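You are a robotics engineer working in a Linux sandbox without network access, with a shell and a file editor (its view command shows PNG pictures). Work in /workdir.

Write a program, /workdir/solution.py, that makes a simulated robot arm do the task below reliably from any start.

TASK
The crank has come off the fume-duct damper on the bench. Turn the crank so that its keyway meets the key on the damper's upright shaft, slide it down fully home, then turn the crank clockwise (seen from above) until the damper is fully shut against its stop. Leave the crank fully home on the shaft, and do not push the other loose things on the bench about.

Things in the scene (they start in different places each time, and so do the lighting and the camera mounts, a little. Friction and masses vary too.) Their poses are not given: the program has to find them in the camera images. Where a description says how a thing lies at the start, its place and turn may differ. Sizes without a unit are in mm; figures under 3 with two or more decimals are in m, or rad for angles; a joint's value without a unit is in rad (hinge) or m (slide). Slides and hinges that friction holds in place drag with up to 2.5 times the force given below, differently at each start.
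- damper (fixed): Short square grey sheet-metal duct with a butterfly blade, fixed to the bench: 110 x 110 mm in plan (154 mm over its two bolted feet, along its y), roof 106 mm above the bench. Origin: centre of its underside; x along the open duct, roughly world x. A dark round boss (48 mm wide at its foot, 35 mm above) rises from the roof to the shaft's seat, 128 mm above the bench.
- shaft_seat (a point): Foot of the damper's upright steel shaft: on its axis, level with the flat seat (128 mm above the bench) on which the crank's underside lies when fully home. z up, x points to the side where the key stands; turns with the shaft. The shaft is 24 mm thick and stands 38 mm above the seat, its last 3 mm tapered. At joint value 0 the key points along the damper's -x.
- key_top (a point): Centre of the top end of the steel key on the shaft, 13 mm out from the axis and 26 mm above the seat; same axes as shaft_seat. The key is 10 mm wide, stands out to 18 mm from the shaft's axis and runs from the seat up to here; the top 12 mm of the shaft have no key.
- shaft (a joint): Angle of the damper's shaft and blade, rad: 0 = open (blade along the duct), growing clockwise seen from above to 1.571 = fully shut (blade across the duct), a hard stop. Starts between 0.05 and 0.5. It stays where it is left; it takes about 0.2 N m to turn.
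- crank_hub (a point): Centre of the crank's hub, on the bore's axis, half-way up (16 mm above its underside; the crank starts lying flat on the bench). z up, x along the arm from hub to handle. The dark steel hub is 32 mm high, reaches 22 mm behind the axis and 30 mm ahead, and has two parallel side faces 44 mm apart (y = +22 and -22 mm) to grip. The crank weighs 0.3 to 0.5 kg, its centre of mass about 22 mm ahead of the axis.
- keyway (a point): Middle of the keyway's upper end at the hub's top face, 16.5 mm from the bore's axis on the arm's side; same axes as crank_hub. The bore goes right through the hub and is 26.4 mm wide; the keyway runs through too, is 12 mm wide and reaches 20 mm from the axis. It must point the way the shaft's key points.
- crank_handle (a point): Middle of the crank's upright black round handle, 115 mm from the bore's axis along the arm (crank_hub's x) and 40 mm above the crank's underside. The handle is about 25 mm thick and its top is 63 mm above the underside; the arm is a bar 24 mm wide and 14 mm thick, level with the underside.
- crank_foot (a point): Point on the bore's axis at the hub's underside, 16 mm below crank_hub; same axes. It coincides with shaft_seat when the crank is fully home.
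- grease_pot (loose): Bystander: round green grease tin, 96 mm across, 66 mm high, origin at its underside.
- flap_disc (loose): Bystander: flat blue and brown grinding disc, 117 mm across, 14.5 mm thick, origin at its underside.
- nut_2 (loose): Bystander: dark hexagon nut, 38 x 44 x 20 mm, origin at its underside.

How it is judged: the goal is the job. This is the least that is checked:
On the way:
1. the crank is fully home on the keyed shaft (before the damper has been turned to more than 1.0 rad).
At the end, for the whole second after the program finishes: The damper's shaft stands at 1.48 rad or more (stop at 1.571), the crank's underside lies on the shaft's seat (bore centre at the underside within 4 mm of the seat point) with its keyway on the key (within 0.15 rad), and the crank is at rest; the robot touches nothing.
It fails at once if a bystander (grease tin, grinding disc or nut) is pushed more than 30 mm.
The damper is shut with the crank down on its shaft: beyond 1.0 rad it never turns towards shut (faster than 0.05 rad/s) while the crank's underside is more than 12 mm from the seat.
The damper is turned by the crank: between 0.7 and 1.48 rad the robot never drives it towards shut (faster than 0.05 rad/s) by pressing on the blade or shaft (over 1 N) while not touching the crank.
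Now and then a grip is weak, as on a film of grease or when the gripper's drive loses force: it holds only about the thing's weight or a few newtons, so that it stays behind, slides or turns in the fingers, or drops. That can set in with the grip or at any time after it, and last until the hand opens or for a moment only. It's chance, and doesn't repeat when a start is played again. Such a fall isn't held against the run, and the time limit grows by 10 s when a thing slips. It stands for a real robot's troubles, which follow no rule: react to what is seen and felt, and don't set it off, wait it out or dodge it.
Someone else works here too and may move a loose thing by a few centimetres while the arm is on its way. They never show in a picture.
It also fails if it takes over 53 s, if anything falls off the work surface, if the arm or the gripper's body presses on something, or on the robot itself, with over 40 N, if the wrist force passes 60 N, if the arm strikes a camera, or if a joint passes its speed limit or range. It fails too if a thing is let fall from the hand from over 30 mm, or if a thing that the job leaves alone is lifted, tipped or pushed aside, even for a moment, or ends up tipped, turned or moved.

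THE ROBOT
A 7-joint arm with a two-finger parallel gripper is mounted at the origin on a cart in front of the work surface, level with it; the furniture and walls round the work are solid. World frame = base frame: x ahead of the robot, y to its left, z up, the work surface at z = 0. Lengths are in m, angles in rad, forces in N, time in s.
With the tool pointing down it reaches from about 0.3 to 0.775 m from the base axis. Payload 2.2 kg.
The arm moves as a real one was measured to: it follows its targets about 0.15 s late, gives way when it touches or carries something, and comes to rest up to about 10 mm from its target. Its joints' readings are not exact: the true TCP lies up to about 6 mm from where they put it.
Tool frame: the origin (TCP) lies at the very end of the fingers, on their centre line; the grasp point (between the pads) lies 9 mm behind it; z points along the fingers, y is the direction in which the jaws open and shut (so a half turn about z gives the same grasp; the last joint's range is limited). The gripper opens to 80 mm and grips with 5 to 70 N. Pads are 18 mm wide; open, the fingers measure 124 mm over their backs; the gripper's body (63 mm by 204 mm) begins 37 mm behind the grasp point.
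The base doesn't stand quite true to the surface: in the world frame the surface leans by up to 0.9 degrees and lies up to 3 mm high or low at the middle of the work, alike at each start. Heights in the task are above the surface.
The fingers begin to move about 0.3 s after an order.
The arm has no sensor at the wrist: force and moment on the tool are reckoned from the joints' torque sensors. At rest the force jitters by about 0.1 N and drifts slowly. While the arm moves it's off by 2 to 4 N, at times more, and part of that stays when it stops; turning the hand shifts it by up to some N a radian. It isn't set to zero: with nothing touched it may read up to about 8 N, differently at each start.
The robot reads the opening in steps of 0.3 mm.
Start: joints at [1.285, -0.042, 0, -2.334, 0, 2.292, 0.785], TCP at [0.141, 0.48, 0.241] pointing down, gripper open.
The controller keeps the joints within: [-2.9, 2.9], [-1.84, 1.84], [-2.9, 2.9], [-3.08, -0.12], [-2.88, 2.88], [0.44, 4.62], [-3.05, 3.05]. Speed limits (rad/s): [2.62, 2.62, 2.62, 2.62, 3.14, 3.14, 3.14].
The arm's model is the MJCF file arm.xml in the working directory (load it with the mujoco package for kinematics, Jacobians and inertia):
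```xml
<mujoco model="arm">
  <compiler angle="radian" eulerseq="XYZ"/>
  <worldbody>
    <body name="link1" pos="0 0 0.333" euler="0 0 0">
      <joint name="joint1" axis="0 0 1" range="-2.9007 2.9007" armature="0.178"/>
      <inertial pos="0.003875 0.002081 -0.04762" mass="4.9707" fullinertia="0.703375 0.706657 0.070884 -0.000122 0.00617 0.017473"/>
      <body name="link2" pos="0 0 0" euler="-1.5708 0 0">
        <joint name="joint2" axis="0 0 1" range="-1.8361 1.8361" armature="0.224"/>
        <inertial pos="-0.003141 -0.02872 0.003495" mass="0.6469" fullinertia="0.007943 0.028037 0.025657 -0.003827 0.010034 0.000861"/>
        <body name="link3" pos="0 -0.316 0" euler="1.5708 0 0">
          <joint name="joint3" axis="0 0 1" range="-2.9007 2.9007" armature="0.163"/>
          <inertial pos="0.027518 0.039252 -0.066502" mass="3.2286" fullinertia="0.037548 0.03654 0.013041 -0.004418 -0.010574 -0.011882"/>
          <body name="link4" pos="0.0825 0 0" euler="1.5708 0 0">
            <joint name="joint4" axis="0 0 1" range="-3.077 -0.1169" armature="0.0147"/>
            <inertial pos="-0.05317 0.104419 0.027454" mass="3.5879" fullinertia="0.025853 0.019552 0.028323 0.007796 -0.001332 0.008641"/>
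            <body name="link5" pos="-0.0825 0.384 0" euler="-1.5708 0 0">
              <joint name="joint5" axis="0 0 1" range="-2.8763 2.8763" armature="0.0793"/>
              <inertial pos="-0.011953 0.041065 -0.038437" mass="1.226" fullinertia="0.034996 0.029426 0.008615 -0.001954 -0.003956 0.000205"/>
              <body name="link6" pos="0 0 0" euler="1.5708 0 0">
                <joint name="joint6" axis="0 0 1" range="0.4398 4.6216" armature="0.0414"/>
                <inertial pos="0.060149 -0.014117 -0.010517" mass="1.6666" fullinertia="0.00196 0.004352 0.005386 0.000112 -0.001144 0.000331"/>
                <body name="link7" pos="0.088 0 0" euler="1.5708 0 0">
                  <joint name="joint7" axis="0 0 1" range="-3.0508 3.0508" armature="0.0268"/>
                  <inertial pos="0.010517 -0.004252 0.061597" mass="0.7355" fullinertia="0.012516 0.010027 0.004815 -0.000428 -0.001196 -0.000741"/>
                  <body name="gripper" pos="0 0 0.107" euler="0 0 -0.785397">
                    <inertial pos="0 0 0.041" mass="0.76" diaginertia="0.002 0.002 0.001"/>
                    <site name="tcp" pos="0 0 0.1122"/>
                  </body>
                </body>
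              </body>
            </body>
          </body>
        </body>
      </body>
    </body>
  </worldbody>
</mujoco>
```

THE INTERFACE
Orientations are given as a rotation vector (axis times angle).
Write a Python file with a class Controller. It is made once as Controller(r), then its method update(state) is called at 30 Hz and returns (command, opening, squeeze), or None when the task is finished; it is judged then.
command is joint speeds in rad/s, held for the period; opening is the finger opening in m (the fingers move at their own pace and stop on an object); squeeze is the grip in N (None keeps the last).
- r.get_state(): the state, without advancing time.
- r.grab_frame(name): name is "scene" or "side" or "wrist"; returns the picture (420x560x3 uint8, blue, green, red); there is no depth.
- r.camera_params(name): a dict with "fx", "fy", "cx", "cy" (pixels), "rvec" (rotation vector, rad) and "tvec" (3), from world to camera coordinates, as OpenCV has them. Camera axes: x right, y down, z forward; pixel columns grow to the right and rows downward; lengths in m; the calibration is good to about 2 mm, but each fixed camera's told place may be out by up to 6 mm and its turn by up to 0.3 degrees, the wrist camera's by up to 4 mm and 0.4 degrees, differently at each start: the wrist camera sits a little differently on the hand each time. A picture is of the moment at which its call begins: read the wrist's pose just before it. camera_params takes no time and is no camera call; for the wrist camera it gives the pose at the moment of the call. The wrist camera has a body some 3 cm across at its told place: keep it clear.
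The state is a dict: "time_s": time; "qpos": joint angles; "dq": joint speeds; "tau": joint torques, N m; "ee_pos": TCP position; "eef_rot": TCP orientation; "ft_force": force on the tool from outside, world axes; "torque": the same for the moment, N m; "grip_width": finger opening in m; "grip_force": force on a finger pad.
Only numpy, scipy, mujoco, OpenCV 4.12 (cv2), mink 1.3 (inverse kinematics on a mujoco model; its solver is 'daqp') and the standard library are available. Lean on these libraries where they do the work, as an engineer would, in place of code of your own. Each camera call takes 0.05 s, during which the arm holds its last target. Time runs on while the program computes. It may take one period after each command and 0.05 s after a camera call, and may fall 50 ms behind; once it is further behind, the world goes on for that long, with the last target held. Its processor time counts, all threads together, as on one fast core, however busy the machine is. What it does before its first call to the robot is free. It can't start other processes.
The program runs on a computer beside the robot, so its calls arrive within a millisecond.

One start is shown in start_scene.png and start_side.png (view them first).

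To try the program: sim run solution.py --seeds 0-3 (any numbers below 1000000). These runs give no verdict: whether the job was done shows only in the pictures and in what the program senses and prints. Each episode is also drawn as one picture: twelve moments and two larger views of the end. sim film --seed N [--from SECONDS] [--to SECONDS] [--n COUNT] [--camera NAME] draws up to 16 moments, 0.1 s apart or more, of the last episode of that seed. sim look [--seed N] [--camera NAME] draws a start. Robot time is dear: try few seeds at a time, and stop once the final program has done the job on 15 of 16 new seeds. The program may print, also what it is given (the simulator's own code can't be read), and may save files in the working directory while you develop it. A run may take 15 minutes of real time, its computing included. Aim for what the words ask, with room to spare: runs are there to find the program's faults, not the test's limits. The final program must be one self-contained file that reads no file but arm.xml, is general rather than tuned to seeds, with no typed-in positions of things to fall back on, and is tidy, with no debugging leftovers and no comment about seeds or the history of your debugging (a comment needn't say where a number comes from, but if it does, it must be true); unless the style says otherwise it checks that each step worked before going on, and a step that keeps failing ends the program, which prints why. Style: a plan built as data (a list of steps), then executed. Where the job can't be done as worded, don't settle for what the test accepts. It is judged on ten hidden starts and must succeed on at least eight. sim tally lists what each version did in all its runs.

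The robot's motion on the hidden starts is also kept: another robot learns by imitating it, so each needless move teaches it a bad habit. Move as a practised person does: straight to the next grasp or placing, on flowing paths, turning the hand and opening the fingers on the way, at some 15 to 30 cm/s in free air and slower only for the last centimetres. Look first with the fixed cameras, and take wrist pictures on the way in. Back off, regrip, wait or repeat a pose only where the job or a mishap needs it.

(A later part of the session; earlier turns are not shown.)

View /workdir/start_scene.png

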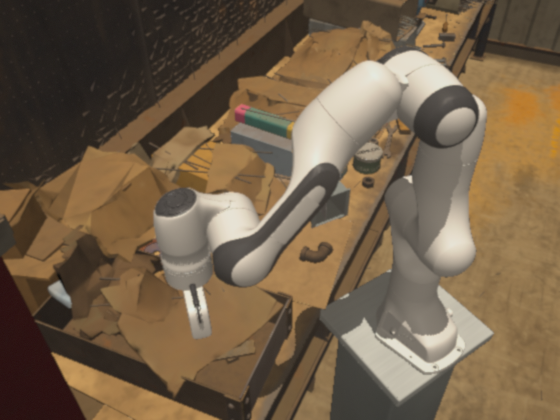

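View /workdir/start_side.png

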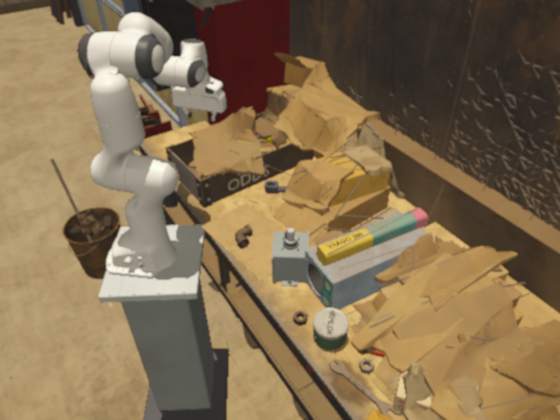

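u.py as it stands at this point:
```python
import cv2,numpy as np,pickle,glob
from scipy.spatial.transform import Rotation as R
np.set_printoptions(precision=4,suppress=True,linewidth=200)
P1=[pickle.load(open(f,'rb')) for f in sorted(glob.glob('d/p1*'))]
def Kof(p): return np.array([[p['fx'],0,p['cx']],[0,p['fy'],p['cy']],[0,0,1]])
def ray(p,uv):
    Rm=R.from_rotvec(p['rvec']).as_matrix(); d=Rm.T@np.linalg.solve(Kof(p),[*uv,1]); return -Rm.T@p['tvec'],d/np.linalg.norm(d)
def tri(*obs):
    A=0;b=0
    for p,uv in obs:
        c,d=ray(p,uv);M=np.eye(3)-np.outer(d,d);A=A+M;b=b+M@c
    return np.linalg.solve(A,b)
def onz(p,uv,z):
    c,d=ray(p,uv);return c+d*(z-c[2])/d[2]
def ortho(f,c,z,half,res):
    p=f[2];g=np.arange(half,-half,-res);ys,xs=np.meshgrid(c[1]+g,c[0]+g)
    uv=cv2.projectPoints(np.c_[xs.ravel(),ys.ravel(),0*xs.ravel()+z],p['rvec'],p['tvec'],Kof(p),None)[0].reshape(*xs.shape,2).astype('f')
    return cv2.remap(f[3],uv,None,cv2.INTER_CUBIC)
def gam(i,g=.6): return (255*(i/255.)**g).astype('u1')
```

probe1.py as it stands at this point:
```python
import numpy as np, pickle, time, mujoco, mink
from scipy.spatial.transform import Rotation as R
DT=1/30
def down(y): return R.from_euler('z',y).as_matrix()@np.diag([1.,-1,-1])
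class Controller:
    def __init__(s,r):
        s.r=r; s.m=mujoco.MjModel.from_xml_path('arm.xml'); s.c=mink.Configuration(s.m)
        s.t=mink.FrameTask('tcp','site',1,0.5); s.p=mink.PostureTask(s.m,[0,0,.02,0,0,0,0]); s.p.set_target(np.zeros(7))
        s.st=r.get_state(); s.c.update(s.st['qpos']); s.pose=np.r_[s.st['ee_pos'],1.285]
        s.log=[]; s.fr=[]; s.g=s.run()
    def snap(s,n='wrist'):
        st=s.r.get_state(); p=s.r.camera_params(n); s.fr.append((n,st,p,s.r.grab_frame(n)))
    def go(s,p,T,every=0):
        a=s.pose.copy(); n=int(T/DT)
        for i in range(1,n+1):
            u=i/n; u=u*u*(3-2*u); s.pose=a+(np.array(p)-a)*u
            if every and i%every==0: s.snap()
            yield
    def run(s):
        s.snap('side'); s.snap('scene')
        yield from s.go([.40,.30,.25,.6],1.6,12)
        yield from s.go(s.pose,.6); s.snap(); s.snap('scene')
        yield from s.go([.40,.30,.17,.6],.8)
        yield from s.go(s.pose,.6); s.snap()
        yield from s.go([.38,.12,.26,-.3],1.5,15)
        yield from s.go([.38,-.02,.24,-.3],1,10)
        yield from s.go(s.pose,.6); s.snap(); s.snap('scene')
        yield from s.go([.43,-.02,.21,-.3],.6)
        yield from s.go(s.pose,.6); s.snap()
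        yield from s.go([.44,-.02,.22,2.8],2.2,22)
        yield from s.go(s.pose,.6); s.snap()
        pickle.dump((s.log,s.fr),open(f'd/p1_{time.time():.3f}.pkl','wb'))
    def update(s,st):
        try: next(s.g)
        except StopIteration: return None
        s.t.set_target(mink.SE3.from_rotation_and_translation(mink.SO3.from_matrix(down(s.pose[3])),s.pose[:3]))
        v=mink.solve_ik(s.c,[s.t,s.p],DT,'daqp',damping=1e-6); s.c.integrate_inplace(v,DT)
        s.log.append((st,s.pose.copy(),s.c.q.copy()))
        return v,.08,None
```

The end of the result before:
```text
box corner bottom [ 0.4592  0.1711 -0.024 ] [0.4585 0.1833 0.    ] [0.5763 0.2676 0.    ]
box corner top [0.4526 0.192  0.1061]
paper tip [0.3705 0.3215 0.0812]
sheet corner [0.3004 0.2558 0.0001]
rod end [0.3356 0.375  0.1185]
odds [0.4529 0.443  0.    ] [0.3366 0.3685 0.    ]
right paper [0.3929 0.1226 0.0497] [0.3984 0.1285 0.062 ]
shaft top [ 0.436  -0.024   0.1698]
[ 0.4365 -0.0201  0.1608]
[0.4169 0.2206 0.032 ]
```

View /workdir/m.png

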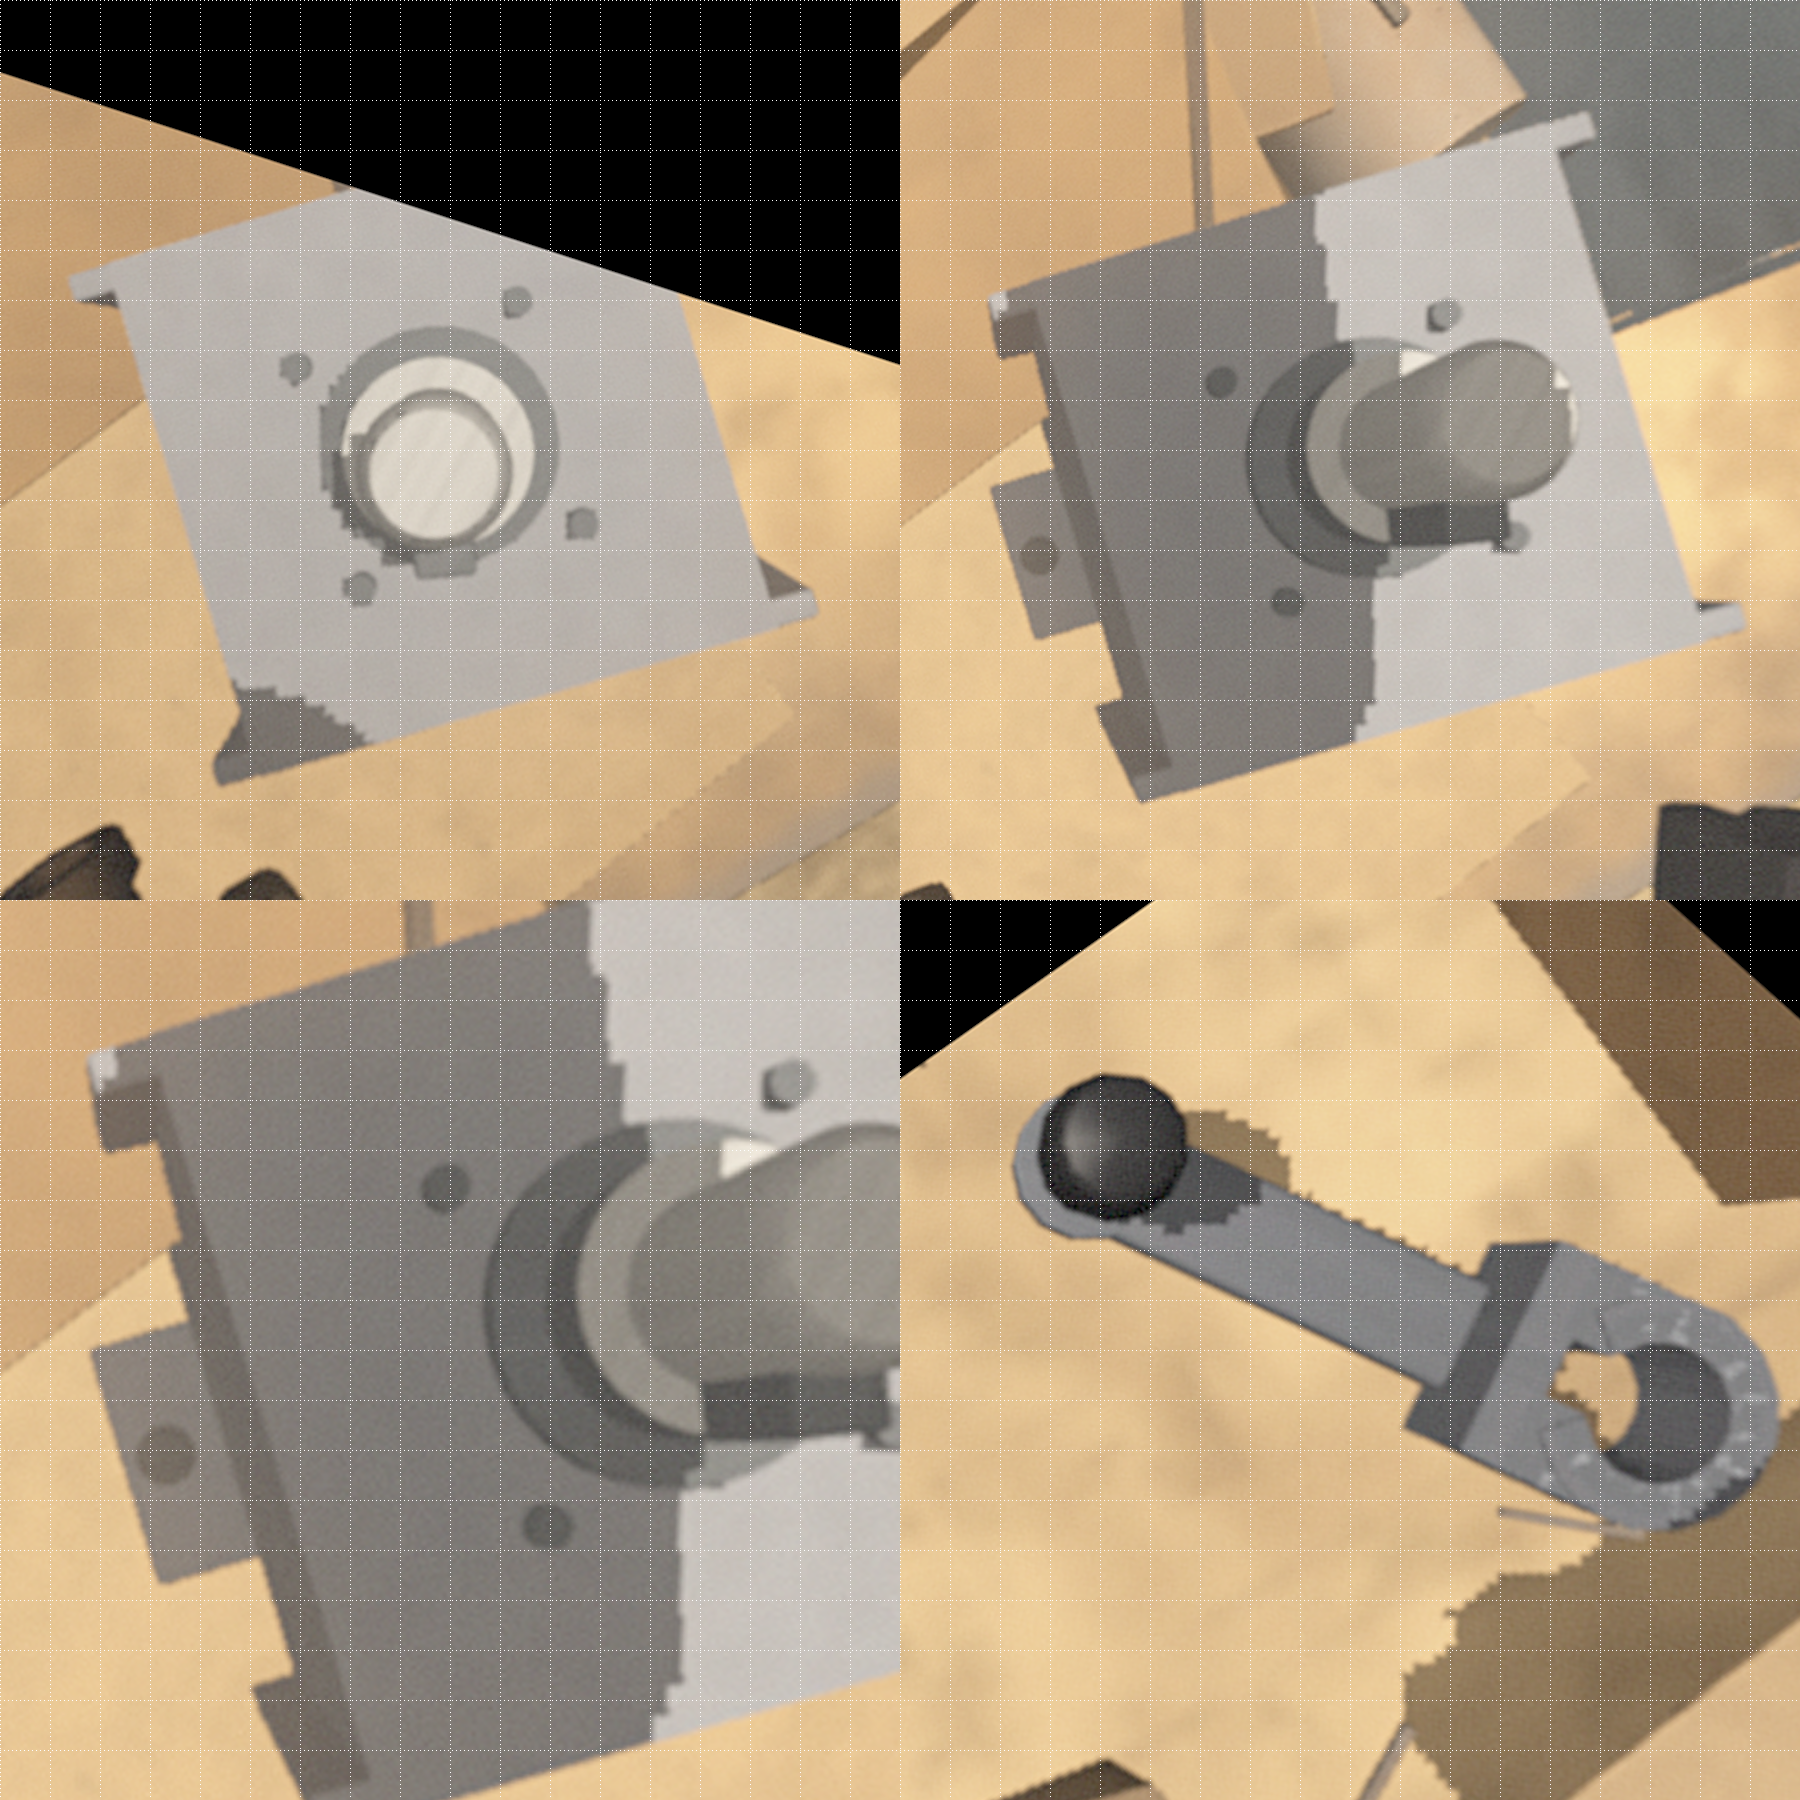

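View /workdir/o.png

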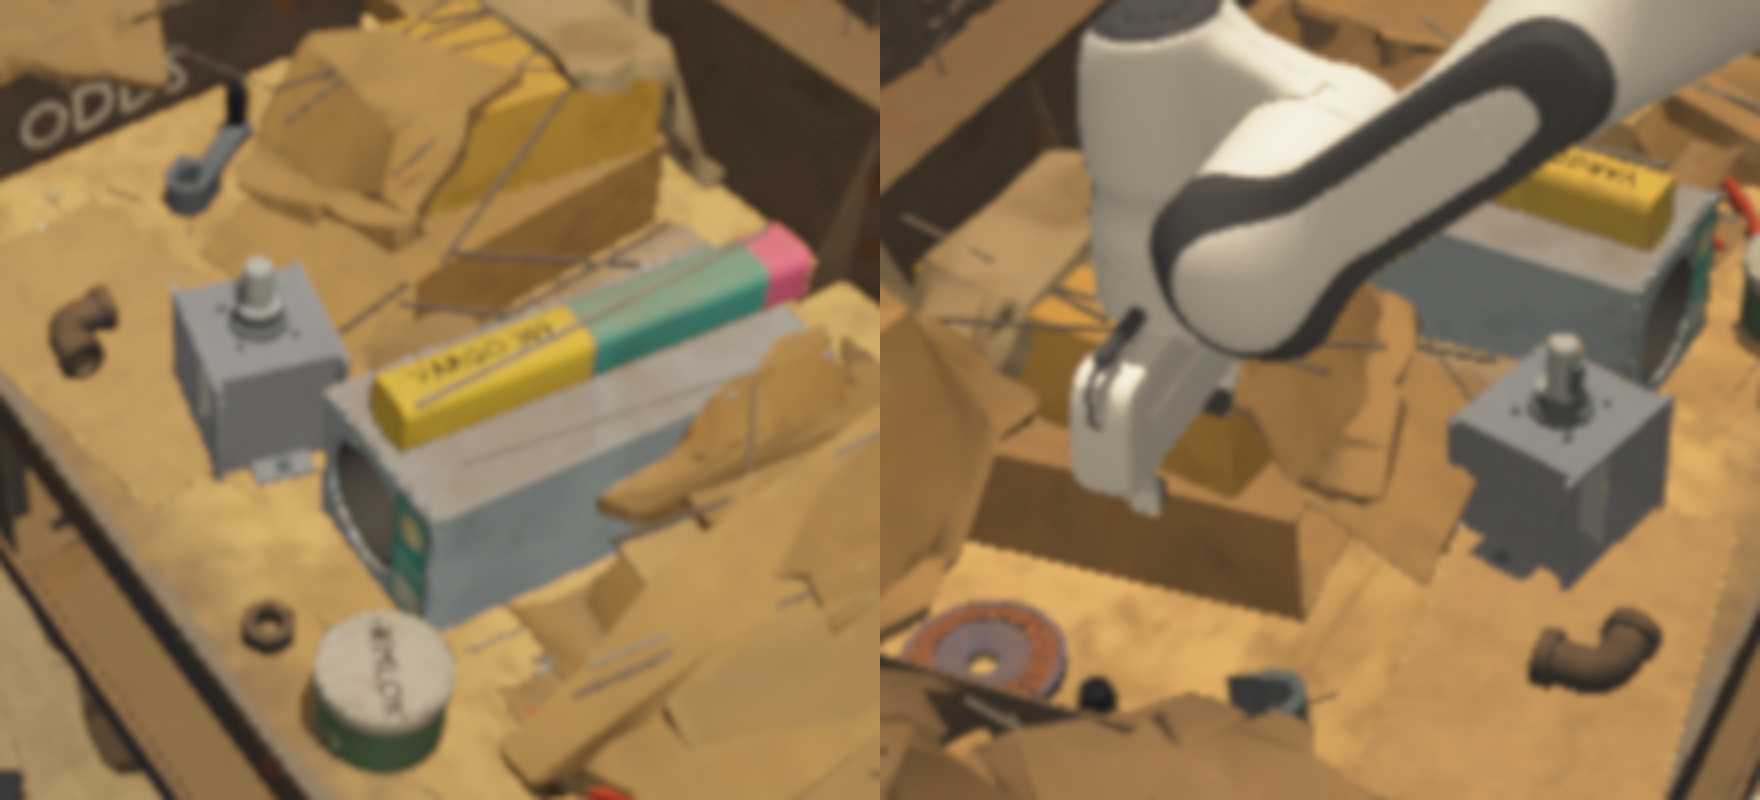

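```bash
cd /workdir; python - <<'E'
s=open('probe1.py').read()
a=s.index("    def run(s):"); b=s.index("    def update")
s=s[:a]+'''    def touch(s,x,y,z0,z1,name):
        yield from s.go([s.pose[0],s.pose[1],.24,.6],.8)
        yield from s.go([x,y,.24,.6],1.3)
        yield from s.go([x,y,z0,.6],1.)
        yield from s.go(s.pose,.4)
        f0=s.st['ft_force'].copy(); s.snap()
        while s.pose[2]>z1:
            s.pose[2]-=.03*DT; yield
            if np.linalg.norm(s.st['ft_force']-f0)>9: break
        print(name,s.pose,s.st['ee_pos'],s.st['ft_force']-f0)
        yield from s.go(s.pose,.5)
        print(name,s.pose,s.st['ee_pos'],s.st['ft_force']-f0); s.snap()
    def run(s):
        yield from s.touch(.49,.175,.15,.05,'carton')
        yield from s.touch(.36,.395,.16,.06,'odds')
        yield from s.touch(.36,.16,.04,-.03,'bench')
        yield from s.touch(.56,-.11,.21,.1,'vargo')
        yield from s.go([s.pose[0],s.pose[1],.24,.6],.8)
        pickle.dump((s.log,s.fr),open(f'd/p2_{time.time():.3f}.pkl','wb'))
'''+s[b:].replace("        try:","        s.st=st\n        try:").replace('.08,None','0.,None')
open('probe2.py','w').write(s)
E
sim run probe2.py --seeds 1
```

```text
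seed 1: ran (24.67 s)
  peaks (forces smoothed over 0.04 s; joint_speed as a share of its limit): {'wrist_N': 21.48, 'joint_speed': 0.65}
  printed:
    carton [0.49  0.175 0.141 0.6  ] [0.48767879 0.17449303 0.15716925] [-5.08233049  0.35909001  8.2476353 ]
    carton [0.49  0.175 0.141 0.6  ] [0.48800953 0.17464723 0.15694924] [-7.0665533   0.42016123 11.28290174]
    odds [0.36  0.395 0.113 0.6  ] [0.35815464 0.39149687 0.11976945] [-4.6689708  -3.88016218 17.34527279]
    odds [0.36  0.395 0.113 0.6  ] [0.35817543 0.39153918 0.11978987] [-4.51947499 -3.37872636 10.26780881]
    bench [ 0.36   0.16  -0.008  0.6  ] [0.35563737 0.15713517 0.0009115 ] [-11.91821966  -5.32812497  27.97657856]
    bench [ 0.36   0.16  -0.008  0.6  ] [0.3556222  0.15712384 0.00102629] [-6.01859896 -2.79740239 12.28560589]
    vargo [ 0.56  -0.11   0.129  0.6  ] [ 0.55850414 -0.10907653  0.1431556 ] [-3.17501968  2.75072326  7.99391227]
    vargo [ 0.56  -0.11   0.129  0.6  ] [ 0.55887741 -0.10915341  0.14287446] [-5.0697747   3.70333676 12.0328136 ]
seed 1 drawn, picture: /workdir/pics/film_6_1.png
1 run
```

```bash
cd /workdir; python -c "
from u import *
log,fr=pickle.load(open(glob.glob('d/p2*')[0],'rb'))
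im=[f[3] for f in fr]
cv2.imwrite('m.png',np.vstack([np.hstack(im[0::2][:4]),np.hstack(im[1::2][:4])]))
for st,p,q in log:
  if 3.2<st['time_s']<4.6 or 15.3<st['time_s']<16.6: print('%.2f'%st['time_s'],p[2].round(4),st['ee_pos'],st['ft_force'].round(1),st['torque'].round(2))
"; sim film --seed 1 --from 2 --to 4.5 --n 4 --camera side
```

View /workdir/m.png

```text
3.23 0.15 [0.4876 0.1744 0.1575] [-6.5 -2.4  6.9] [-0.67  0.33 -0.35]
3.27 0.15 [0.4876 0.1745 0.1576] [-6.6 -2.4  6.8] [-0.67  0.34 -0.34]
3.30 0.15 [0.4876 0.1745 0.1576] [-6.8 -2.6  6.9] [-0.67  0.36 -0.33]
3.33 0.15 [0.4876 0.1745 0.1576] [-6.6 -2.4  6.8] [-0.66  0.35 -0.34]
3.37 0.15 [0.4876 0.1745 0.1575] [-6.6 -2.4  7. ] [-0.66  0.33 -0.33]
3.40 0.15 [0.4875 0.1745 0.1575] [-6.6 -2.3  7. ] [-0.67  0.33 -0.35]
3.43 0.15 [0.4876 0.1745 0.1575] [-6.7 -2.4  6.8] [-0.67  0.34 -0.34]
3.47 0.15 [0.4876 0.1745 0.1576] [-6.5 -2.4  6.9] [-0.65  0.34 -0.33]
3.50 0.149 [0.4876 0.1745 0.1575] [-6.5 -2.2  6.8] [-0.65  0.35 -0.34]
3.58 0.148 [0.4876 0.1745 0.1576] [-6.7 -2.4  6.7] [-0.66  0.34 -0.33]
3.62 0.147 [0.4876 0.1744 0.1575] [-6.5 -2.3  6.8] [-0.66  0.35 -0.34]
3.65 0.146 [0.4876 0.1745 0.1575] [-6.6 -2.3  7. ] [-0.67  0.33 -0.32]
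3.68 0.145 [0.4875 0.1745 0.1575] [-6.8 -2.2  7.9] [-0.75  0.35 -0.36]
3.72 0.144 [0.4876 0.1745 0.1574] [-7.8 -2.3  9.2] [-0.84  0.41 -0.4 ]
3.75 0.143 [0.4876 0.1745 0.1574] [-8.5 -2.1 10.5] [-0.98  0.52 -0.44]
3.78 0.142 [0.4876 0.1745 0.1573] [-9.8 -1.9 12. ] [-1.09  0.61 -0.49]
3.82 0.141 [0.4876 0.1745 0.1572] [-10.6  -1.8  13.2] [-1.22  0.71 -0.53]
3.85 0.141 [0.4877 0.1745 0.1572] [-11.6  -1.9  15. ] [-1.32  0.78 -0.61]
3.88 0.141 [0.4877 0.1745 0.1571] [-12.6  -2.1  16.9] [-1.44  0.84 -0.67]
3.92 0.141 [0.4878 0.1745 0.1571] [-13.2  -1.9  18.2] [-1.48  0.86 -0.71]
3.95 0.141 [0.4878 0.1746 0.157 ] [-12.3  -2.1  17.8] [-1.44  0.75 -0.68]
3.98 0.141 [0.4879 0.1746 0.157 ] [-13.2  -2.2  18.6] [-1.49  0.8  -0.72]
4.02 0.141 [0.488  0.1746 0.157 ] [-13.5  -2.1  18.6] [-1.49  0.84 -0.69]
4.05 0.141 [0.488  0.1746 0.157 ] [-13.6  -2.1  18.3] [-1.5   0.83 -0.71]
4.08 0.141 [0.488  0.1746 0.157 ] [-13.4  -1.9  18.2] [-1.5   0.86 -0.67]
4.12 0.141 [0.488  0.1746 0.157 ] [-13.3  -1.9  18.1] [-1.48  0.86 -0.69]
4.15 0.141 [0.488  0.1746 0.157 ] [-13.3  -2.   18. ] [-1.49  0.85 -0.68]
4.18 0.141 [0.488  0.1746 0.157 ] [-13.3  -2.   18. ] [-1.49  0.86 -0.68]
4.22 0.141 [0.488  0.1747 0.157 ] [-13.5  -2.1  18. ] [-1.49  0.86 -0.68]
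4.25 0.141 [0.488  0.1746 0.157 ] [-13.4  -2.   17.9] [-1.48  0.87 -0.69]
4.28 0.141 [0.488  0.1747 0.157 ] [-13.4  -1.9  17.8] [-1.49  0.86 -0.69]
4.32 0.141 [0.488  0.1746 0.157 ] [-13.4  -2.   18. ] [-1.49  0.86 -0.68]
4.35 0.1415 [0.488  0.1746 0.1569] [-13.6  -1.8  18.1] [-1.49  0.86 -0.68]
4.43 0.1429 [0.488  0.1746 0.1569] [-13.4  -2.   18. ] [-1.49  0.87 -0.69]
4.47 0.1453 [0.488  0.1746 0.1569] [-13.5  -1.9  17.9] [-1.49  0.87 -0.7 ]
4.50 0.1483 [0.488  0.1747 0.157 ] [-13.2  -1.9  17.9] [-1.47  0.86 -0.68]
4.53 0.1521 [0.488  0.1747 0.157 ] [-12.9  -1.8  16.4] [-1.38  0.82 -0.63]
4.57 0.1565 [0.4881 0.1747 0.1571] [-10.6  -1.5  13.3] [-1.13  0.61 -0.45]
15.32 -0.008 [0.3556 0.1571 0.001 ] [-8.5 -4.5 12.6] [-0.65  1.34 -0.18]
15.35 -0.008 [0.3556 0.1571 0.001 ] [-8.5 -4.6 12.8] [-0.66  1.33 -0.18]
15.38 -0.008 [0.3556 0.1571 0.001 ] [-8.5 -4.7 12.9] [-0.67  1.34 -0.19]
15.42 -0.008 [0.3556 0.1571 0.001 ] [-8.5 -4.7 12.8] [-0.65  1.34 -0.2 ]
15.45 -0.008 [0.3556 0.1571 0.001 ] [-8.5 -4.8 12.8] [-0.66  1.31 -0.18]
15.48 -0.008 [0.3556 0.1571 0.001 ] [-8.5 -4.7 12.8] [-0.66  1.33 -0.19]
15.52 -0.008 [0.3556 0.1571 0.001 ] [-8.4 -4.7 12.7] [-0.68  1.33 -0.19]
15.55 -0.008 [0.3556 0.1571 0.001 ] [-8.5 -4.7 12.8] [-0.67  1.34 -0.18]
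15.58 -0.008 [0.3556 0.1571 0.001 ] [-8.6 -4.9 12.8] [-0.65  1.34 -0.18]
15.62 -0.008 [0.3556 0.1571 0.001 ] [-8.5 -4.7 12.8] [-0.67  1.34 -0.18]
15.65 -0.008 [0.3556 0.1571 0.001 ] [-8.5 -4.7 12.7] [-0.67  1.34 -0.19]
15.68 -0.008 [0.3556 0.1571 0.001 ] [-8.6 -4.6 12.8] [-0.66  1.35 -0.18]
15.72 -0.0067 [0.3556 0.1571 0.001 ] [-8.4 -4.7 12.7] [-0.66  1.34 -0.19]
15.80 -0.0031 [0.3556 0.1571 0.001 ] [-8.5 -4.7 12.7] [-0.67  1.34 -0.19]
15.83 0.0027 [0.3556 0.1571 0.001 ] [-8.6 -4.6 12.8] [-0.66  1.33 -0.18]
15.87 0.0104 [0.3556 0.1571 0.001 ] [-8.6 -4.8 12.7] [-0.66  1.34 -0.19]
15.90 0.0198 [0.3556 0.1571 0.001 ] [-8.5 -4.6 12.8] [-0.66  1.33 -0.19]
15.93 0.0307 [0.3557 0.1572 0.0012] [-7.9 -4.4  6.8] [-0.54  1.16 -0.18]
15.97 0.043 [0.3559 0.1572 0.0014] [-4. -3. -1.] [-0.06  0.19 -0.14]
16.00 0.0563 [0.3567 0.1576 0.0021] [-4.3 -3.6 -1.8] [-0.1   0.22 -0.17]
16.03 0.0705 [0.3584 0.1585 0.0039] [-5.8 -3.6 -2.5] [-0.1   0.27 -0.15]
16.07 0.0853 [0.3609 0.1596 0.0074] [-3.8 -2.8 -3.1] [-0.06  0.19 -0.13]
16.10 0.1005 [0.3635 0.1609 0.0126] [-3.8 -3.4 -3.1] [-0.08  0.17 -0.2 ]
16.13 0.116 [0.3665 0.1622 0.0198] [-4.3 -3.4 -4.9] [-0.11  0.32 -0.17]
16.17 0.1315 [0.3696 0.1637 0.0294] [-3.7 -1.4 -3.2] [-0.03  0.16 -0.03]
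16.20 0.1467 [0.3728 0.1653 0.0412] [-3.3 -2.7 -2.9] [-0.04  0.1  -0.16]
16.23 0.1615 [0.3759 0.1669 0.0552] [-3.2 -1.8 -3.3] [-0.03  0.15 -0.08]
16.27 0.1757 [0.3787 0.1682 0.071 ] [-2.9 -0.6 -3.6] [-0.01  0.17  0.  ]
16.30 0.189 [0.3808 0.1693 0.0883] [-2.1 -1.1 -2.6] [-0.02  0.11 -0.08]
16.33 0.2012 [0.3821 0.1701 0.1066] [-1.9 -3.4 -1.3] [-0.05  0.09 -0.25]
16.37 0.2122 [0.3826 0.1704 0.1254] [-2.1 -3.  -0.5] [-0.04  0.06 -0.22]
16.40 0.2216 [0.3821 0.1703 0.1441] [-2.7 -2.3  0.1] [-0.04  0.08 -0.14]
16.43 0.2293 [0.3809 0.1699 0.1624] [-2.5 -1.   0.4] [-0.01  0.13 -0.04]
16.47 0.2351 [0.379  0.1692 0.1795] [-3.3 -2.8  0.3] [-0.08  0.2  -0.17]
16.50 0.2387 [0.3767 0.1682 0.1953] [-2.9 -2.1  1.3] [-0.06  0.15 -0.1 ]
16.53 0.24 [0.3741 0.1671 0.2094] [-3.3 -1.5  1.7] [-0.07  0.18 -0.07]
16.57 0.24 [0.3713 0.1659 0.2214] [-3.9 -3.2  1.2] [-0.13  0.27 -0.16]
picture: /workdir/pics/part_0_1.png
```

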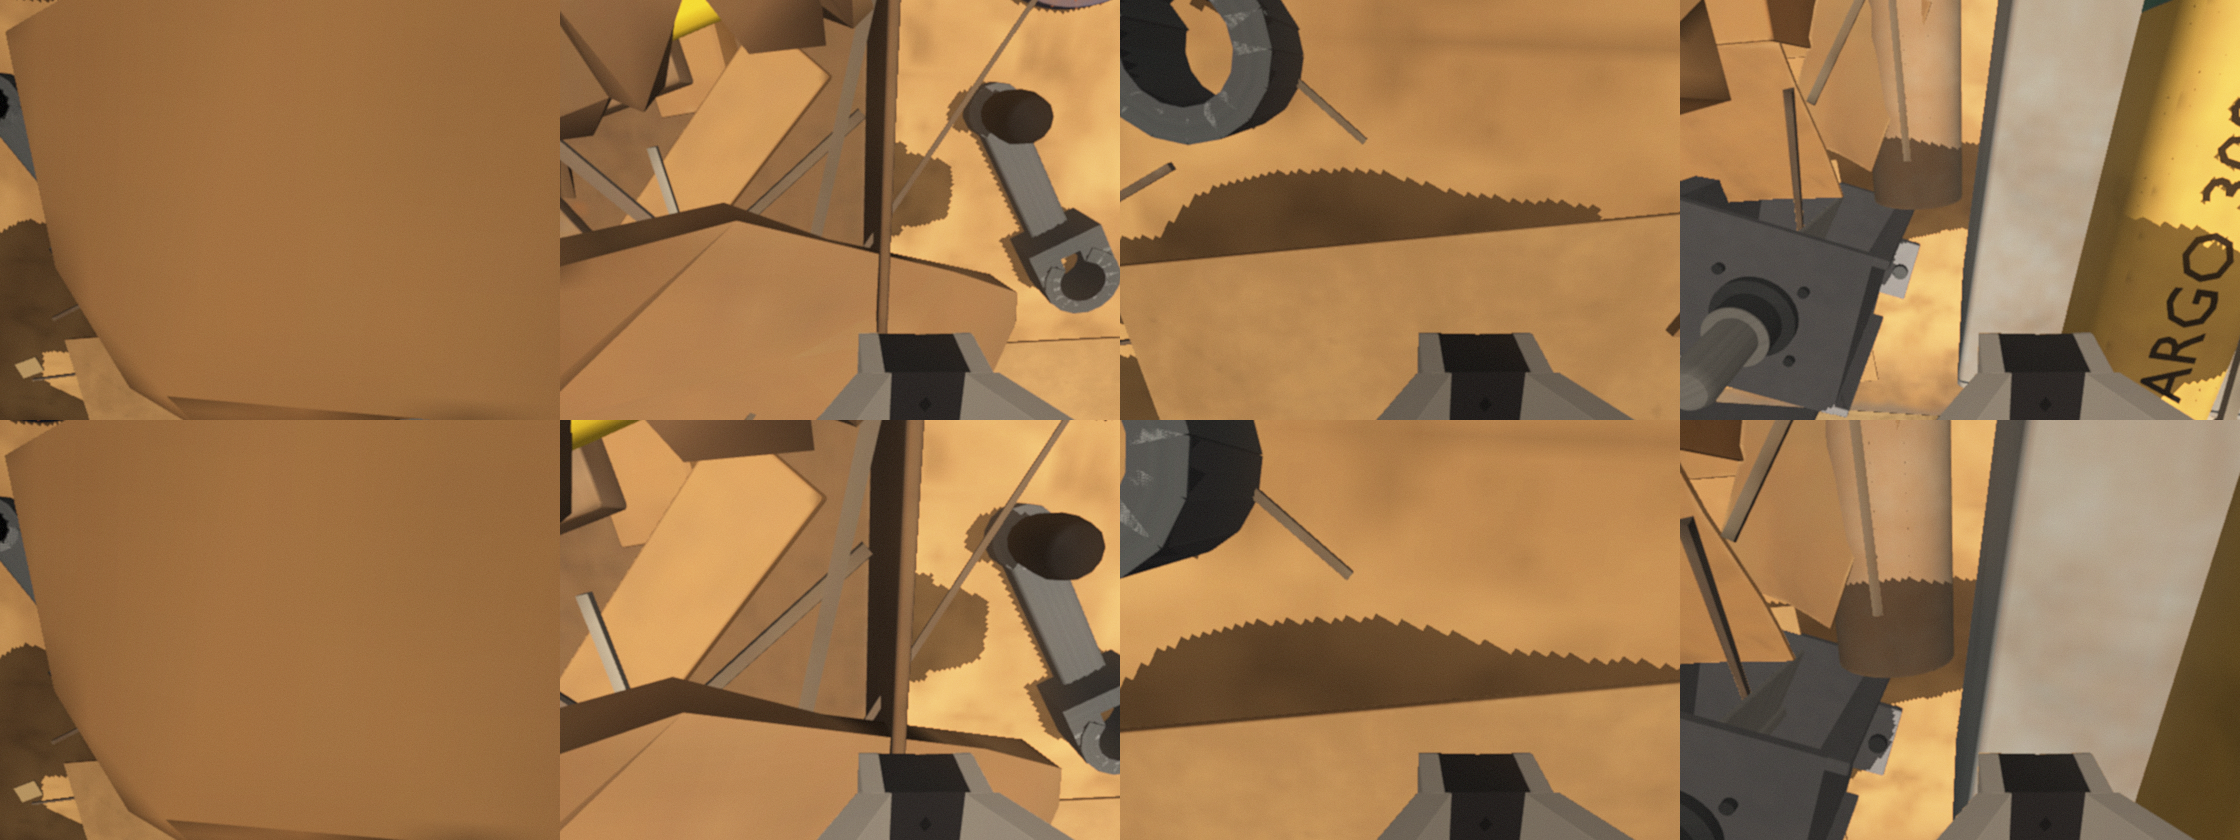

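```bash
cd /workdir; python - <<'E'
s=open('probe1.py').read()
a=s.index("    def run(s):"); b=s.index("    def update")
s=s[:a]+'''    def touch(s,a,n,yaw,z0,z1,up=.2):
        x,y=.82*a-.572*n,.572*a+.82*n
        yield from s.go([s.pose[0],s.pose[1],max(up,s.pose[2]),s.pose[3]],.6)
        yield from s.go([x,y,max(up,z0),yaw],max(.6,abs(yaw-s.pose[3])*.8,5*np.hypot(x-s.pose[0],y-s.pose[1])))
        yield from s.go([x,y,z0,yaw],.5)
        yield from s.go(s.pose,.2); s.snap()
        f0=s.st['ft_force'].copy(); m0=s.st['torque'].copy()
        while s.pose[2]>z1:
            s.pose[2]-=.045*DT; yield
            if s.st['ft_force'][2]-f0[2]>7: break
        yield from s.go(s.pose,.25)
        print(a,n,yaw,s.pose.round(3),s.st['ee_pos'].round(3),(s.st['ft_force']-f0).round(1),(s.st['torque']-m0).round(2))
        pickle.dump((s.log,s.fr),open(f'd/p3.pkl','wb'))
    def run(s):
        yield from s.touch(.50,-.03,.6,.15,.036)
        yield from s.touch(.43,-.05,.6,.13,.036,.16)
        yield from s.touch(.55,-.03,.6,.16,.036,.18)
        yield from s.touch(.49,.07,2.17,.13,.05,.18)
        yield from s.touch(.50,-.115,2.17,.16,.036)
        yield from s.touch(.46,-.17,2.17,.18,.036)
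        yield from s.touch(.50,-.17,2.17,.22,.036,.23)
        yield from s.touch(.55,-.16,2.17,.23,.036,.24)
        yield from s.touch(.50,-.23,2.17,.23,.036,.24)
        yield from s.go([s.pose[0],s.pose[1],.24,2.17],.8)
'''+s[b:].replace("        try:","        s.st=st\n        try:").replace('.08,None','0.,None')
open('probe3.py','w').write(s)
E
sim run probe3.py --seeds 0
```

```text
seed 0: ran (34.35 s)
  peaks (forces smoothed over 0.04 s; joint_speed as a share of its limit): {'wrist_N': 15.42, 'joint_speed': 0.51}
  printed:
    0.5 -0.03 0.6 [0.427 0.261 0.042 0.6  ] [0.423 0.258 0.052] [-4.2 -1.7  9. ] [-0.84  0.43 -0.09]
    0.43 -0.05 0.6 [0.381 0.205 0.035 0.6  ] [0.377 0.202 0.038] [-2.3 -1.   0.3] [-0.17  0.42  0.12]
    0.55 -0.03 0.6 [0.468 0.29  0.146 0.6  ] [0.465 0.287 0.156] [-3.5  0.5  7.7] [-0.4   0.27 -0.  ]
    0.49 0.07 2.17 [0.362 0.338 0.049 2.17 ] [0.357 0.334 0.051] [0.4 0.7 1.1] [ 0.1  -0.06 -0.02]
    0.5 -0.115 2.17 [0.476 0.192 0.145 2.17 ] [0.474 0.191 0.155] [-3.9 -1.1 11.8] [-0.05  0.35  0.03]
    0.46 -0.17 2.17 [0.474 0.124 0.142 2.17 ] [0.473 0.123 0.155] [-7.5 -2.5 13.1] [-0.04  0.55  0.13]
    0.5 -0.17 2.17 [0.507 0.147 0.17  2.17 ] [0.504 0.144 0.18 ] [-3.5 -2.8  9.9] [-0.48  0.57  0.07]
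    0.55 -0.16 2.17 [0.543 0.183 0.192 2.17 ] [0.539 0.182 0.202] [-4.8 -2.  10.1] [-0.42  0.96  0.06]
    0.5 -0.23 2.17 [0.542 0.097 0.194 2.17 ] [0.538 0.097 0.203] [-5.8  0.1 11. ] [ 0.    1.29 -0.02]
seed 0 drawn, picture: /workdir/pics/film_7_0.png
1 run
```

```bash
cd /workdir; python -c "
from u import *
A=np.array([[.82,.572],[-.572,.82]])
for k,i,h,g in [(0,10,(247,128),(139,263)),(1,6,(343,215),(269,88)),(2,6,(384,222),(316,95)),(2,8,(437,242),(358,70))]:
  c=P1[k][1][i][2];H=onz(c,h,.032);G=onz(c,g,.056);d=G-H;y=np.arctan2(d[1],d[0]);j=np.array([-np.sin(y),np.cos(y)])
  print(k,H,np.hypot(*d[:2]),y,A@H[:2],'ends',A@(H[:2]+.102*j),A@(H[:2]-.102*j))
for k in range(3):
  c=P1[k][1][6][2];print([A@onz(c,p,0)[:2] for p in ([(454,188),(478,0),(192,0),(195,180)] if k else [(457,188),(482,0),(196,0),(200,180)])])
"; for s in $(seq 24 63); do sim look --seed $s --camera side >/dev/null; done; ls pics | grep -c look; python -c "
from u import *
d=pickle.load(open(sorted(glob.glob('d/p0*'))[1],'rb'));p,ref=d['side']
sift=cv2.SIFT_create(contrastThreshold=.01);k0,d0=sift.detectAndCompute(ref,None);o=[]
for i in range(13,73):
  im=cv2.imread(f'pics/look_{i}.png');k,dd=sift.detectAndCompute(im,None)
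  m=[a for a,b in cv2.BFMatcher().knnMatch(dd,d0,k=2) if a.distance<.75*b.distance]
  H,_=cv2.findHomography(np.float32([k[a.queryIdx].pt for a in m]),np.float32([k0[a.trainIdx].pt for a in m]),cv2.RANSAC,2)
  w=cv2.warpPerspective(im,H,(560,420),flags=2)
  t=gam(ortho((0,0,p,w),(.41,.3),.02,.12,.0012),.7); t[::42,::3]=255;t[::3,::42]=255
  cv2.putText(t,str(i-9),(3,15),0,.5,(0,255,0));o.append(t)
cv2.imwrite('m.png',np.vstack([np.hstack(o[10*i:10*i+10]) for i in range(6)]))
"
```

View /workdir/m.png

```text
0 [0.4284 0.2479 0.032 ] 0.11349087188931536 2.5750832317499004 [ 0.4931 -0.0418] ends [ 0.399  -0.0811] [ 0.5872 -0.0025]
1 [0.3898 0.2564 0.032 ] 0.11238016569209565 1.1531119506958543 [ 0.4662 -0.0127] ends [0.4135 0.0745] [ 0.519 -0.1  ]
2 [0.404 0.226 0.032] 0.11433906425502549 1.158485234857951 [ 0.4605 -0.0457] ends [0.4073 0.0412] [ 0.5138 -0.1327]
2 [0.4169 0.2206 0.032 ] 0.11414676980549737 1.1541613362990084 [ 0.468  -0.0576] ends [0.4151 0.0296] [ 0.5209 -0.1448]
[array([ 0.4808, -0.1145]), array([ 0.6256, -0.1132]), array([0.6248, 0.1012]), array([0.4868, 0.1054])]
[array([ 0.4808, -0.1119]), array([ 0.6256, -0.1102]), array([0.6248, 0.1042]), array([0.4868, 0.1096])]
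[array([ 0.4808, -0.112 ]), array([ 0.6256, -0.1102]), array([0.6248, 0.1042]), array([0.4868, 0.1096])]
72
```

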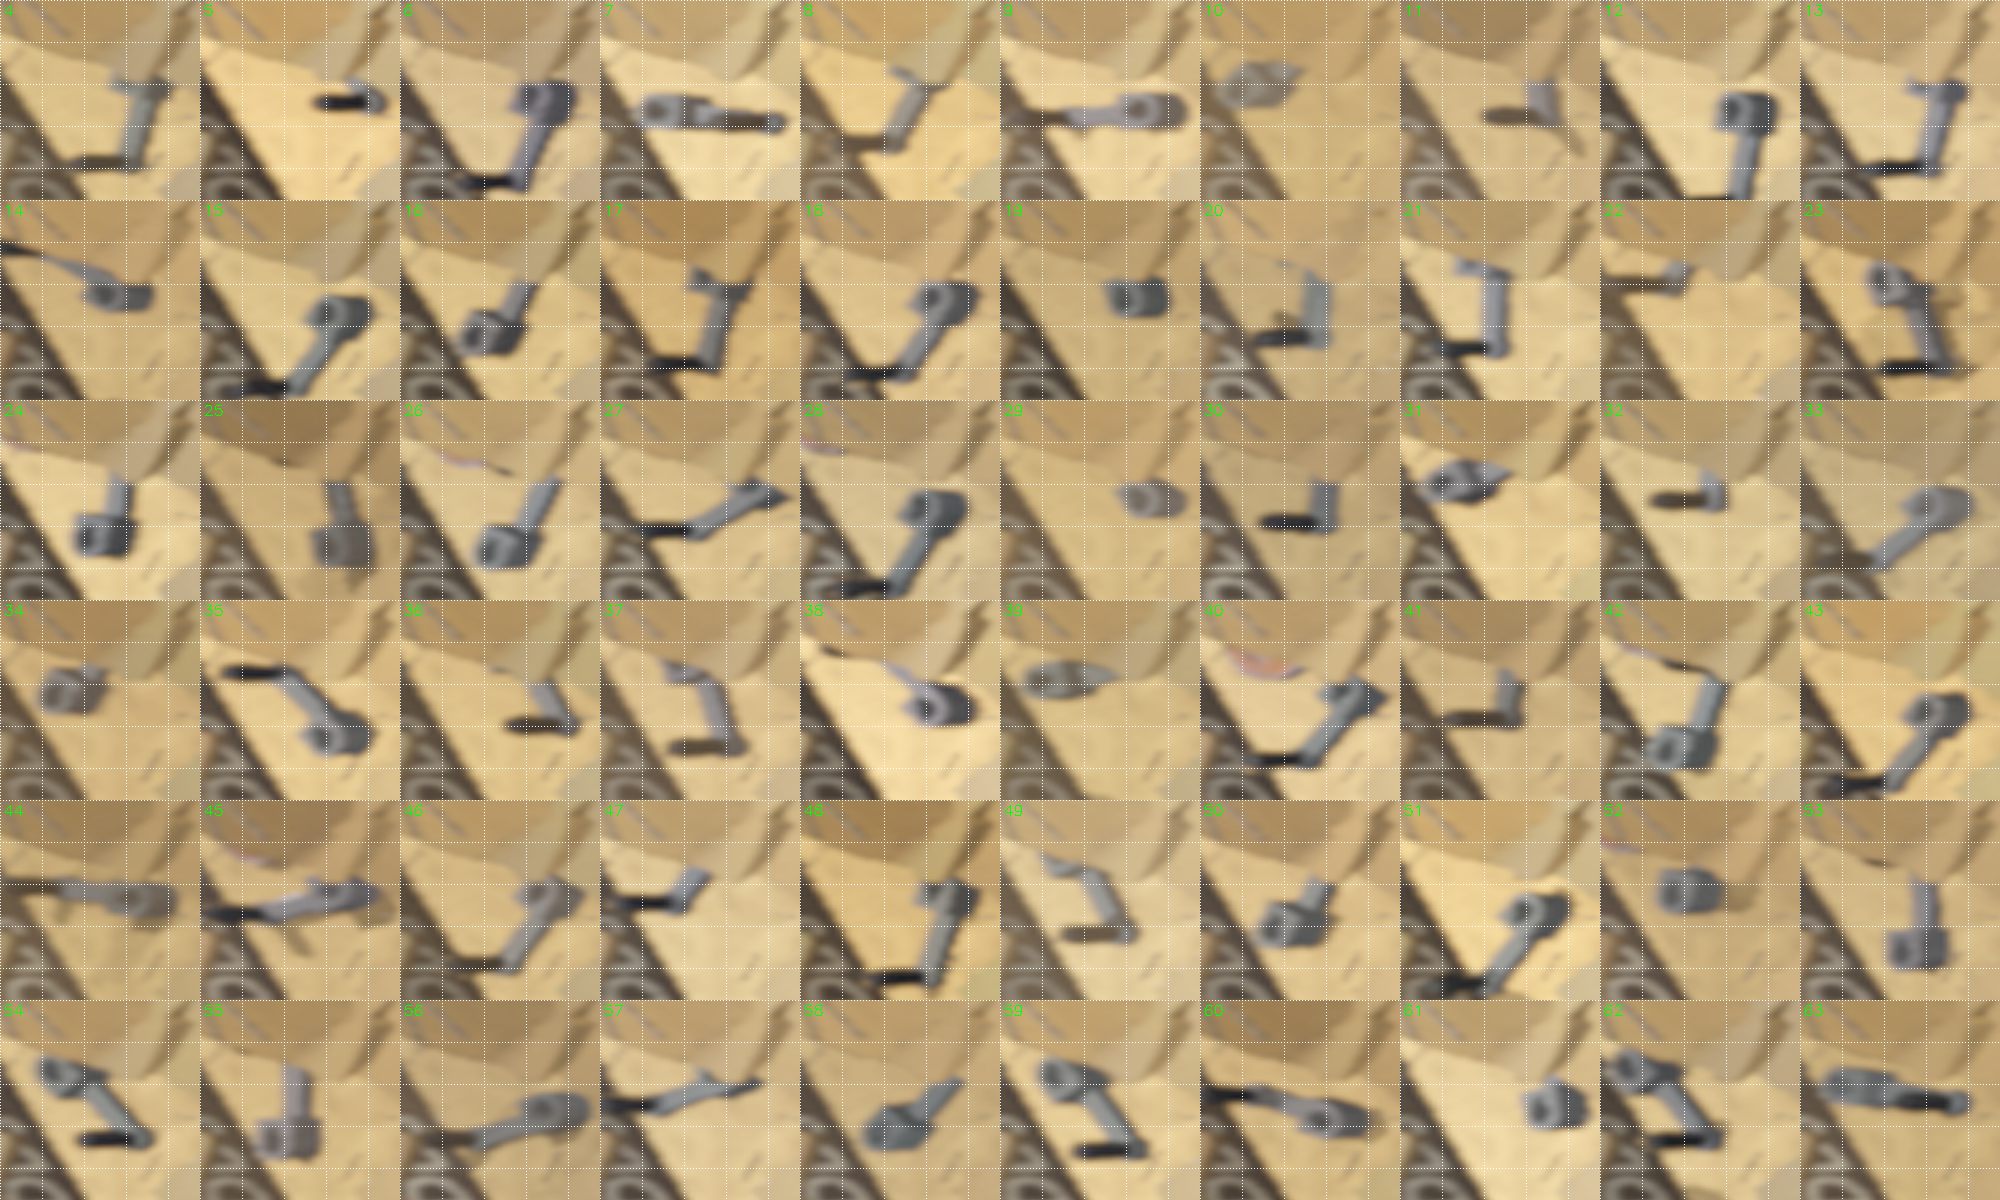

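```bash
cd /workdir; cat > mc.py <<'E'
import numpy as np
rng=np.random.default_rng(0)
A=np.array([[.82,.572],[-.572,.82]])
def clear(P):
    q=P@A.T;s,n=q[...,0],q[...,1]
    a=.107-n; dx,dy=.481-s,n+.111
    b=np.where((dx>0)&(dy>0),np.hypot(dx,dy),np.maximum(dx,dy))
    return np.minimum(a,b).min(-1)
y=np.linspace(-.102,.102,35);w=.0316-.009*abs(y)/.102
body=np.r_[np.c_[w,y],np.c_[-w,y]];t=np.linspace(0,6.28,12);cam=np.c_[.068+.018*np.cos(t),.023+.018*np.sin(t)]
H=np.r_[body,cam]
def rot(a):return np.array([[np.cos(a),-np.sin(a)],[np.sin(a),np.cos(a)]])
res=[]
while len(res)<1500:
    c=rng.uniform(-np.pi,np.pi);Rc=rot(c);h=rng.uniform([.37,.25],[.46,.34])-.03*Rc[:,0]
    if clear(h+np.array([[0,0],[.06,0],[.115,0]])@Rc.T)<.025: continue
    def best(turns,offs):
        b=-1
        for k in turns:
            yaw=(c+k*np.pi/2+1.55)%(2*np.pi)-1.55
            if yaw>4.35: continue
            for o in offs: b=max(b,clear(h+Rc@o+H@rot(yaw).T))
        return b
    res.append([best((0,2),[(.016,0)]),best((0,2),[(x,y) for x in(.008,.014,.02) for y in(-.012,0,.012)]),best((1,3),[(.004+x,0) for x in(-.009,0,.009)])])
r=np.array(res)
for m in(0,.005,.008,.012): print(m,(r>m).mean(0),(r.max(1)>m).mean())
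E
python mc.py
```

```text
0 [0.48666667 0.69133333 0.64066667] 0.9213333333333333
0.005 [0.38666667 0.53866667 0.60466667] 0.8933333333333333
0.008 [0.34733333 0.468      0.58266667] 0.872
0.012 [0.30266667 0.39866667 0.55066667] 0.84
```

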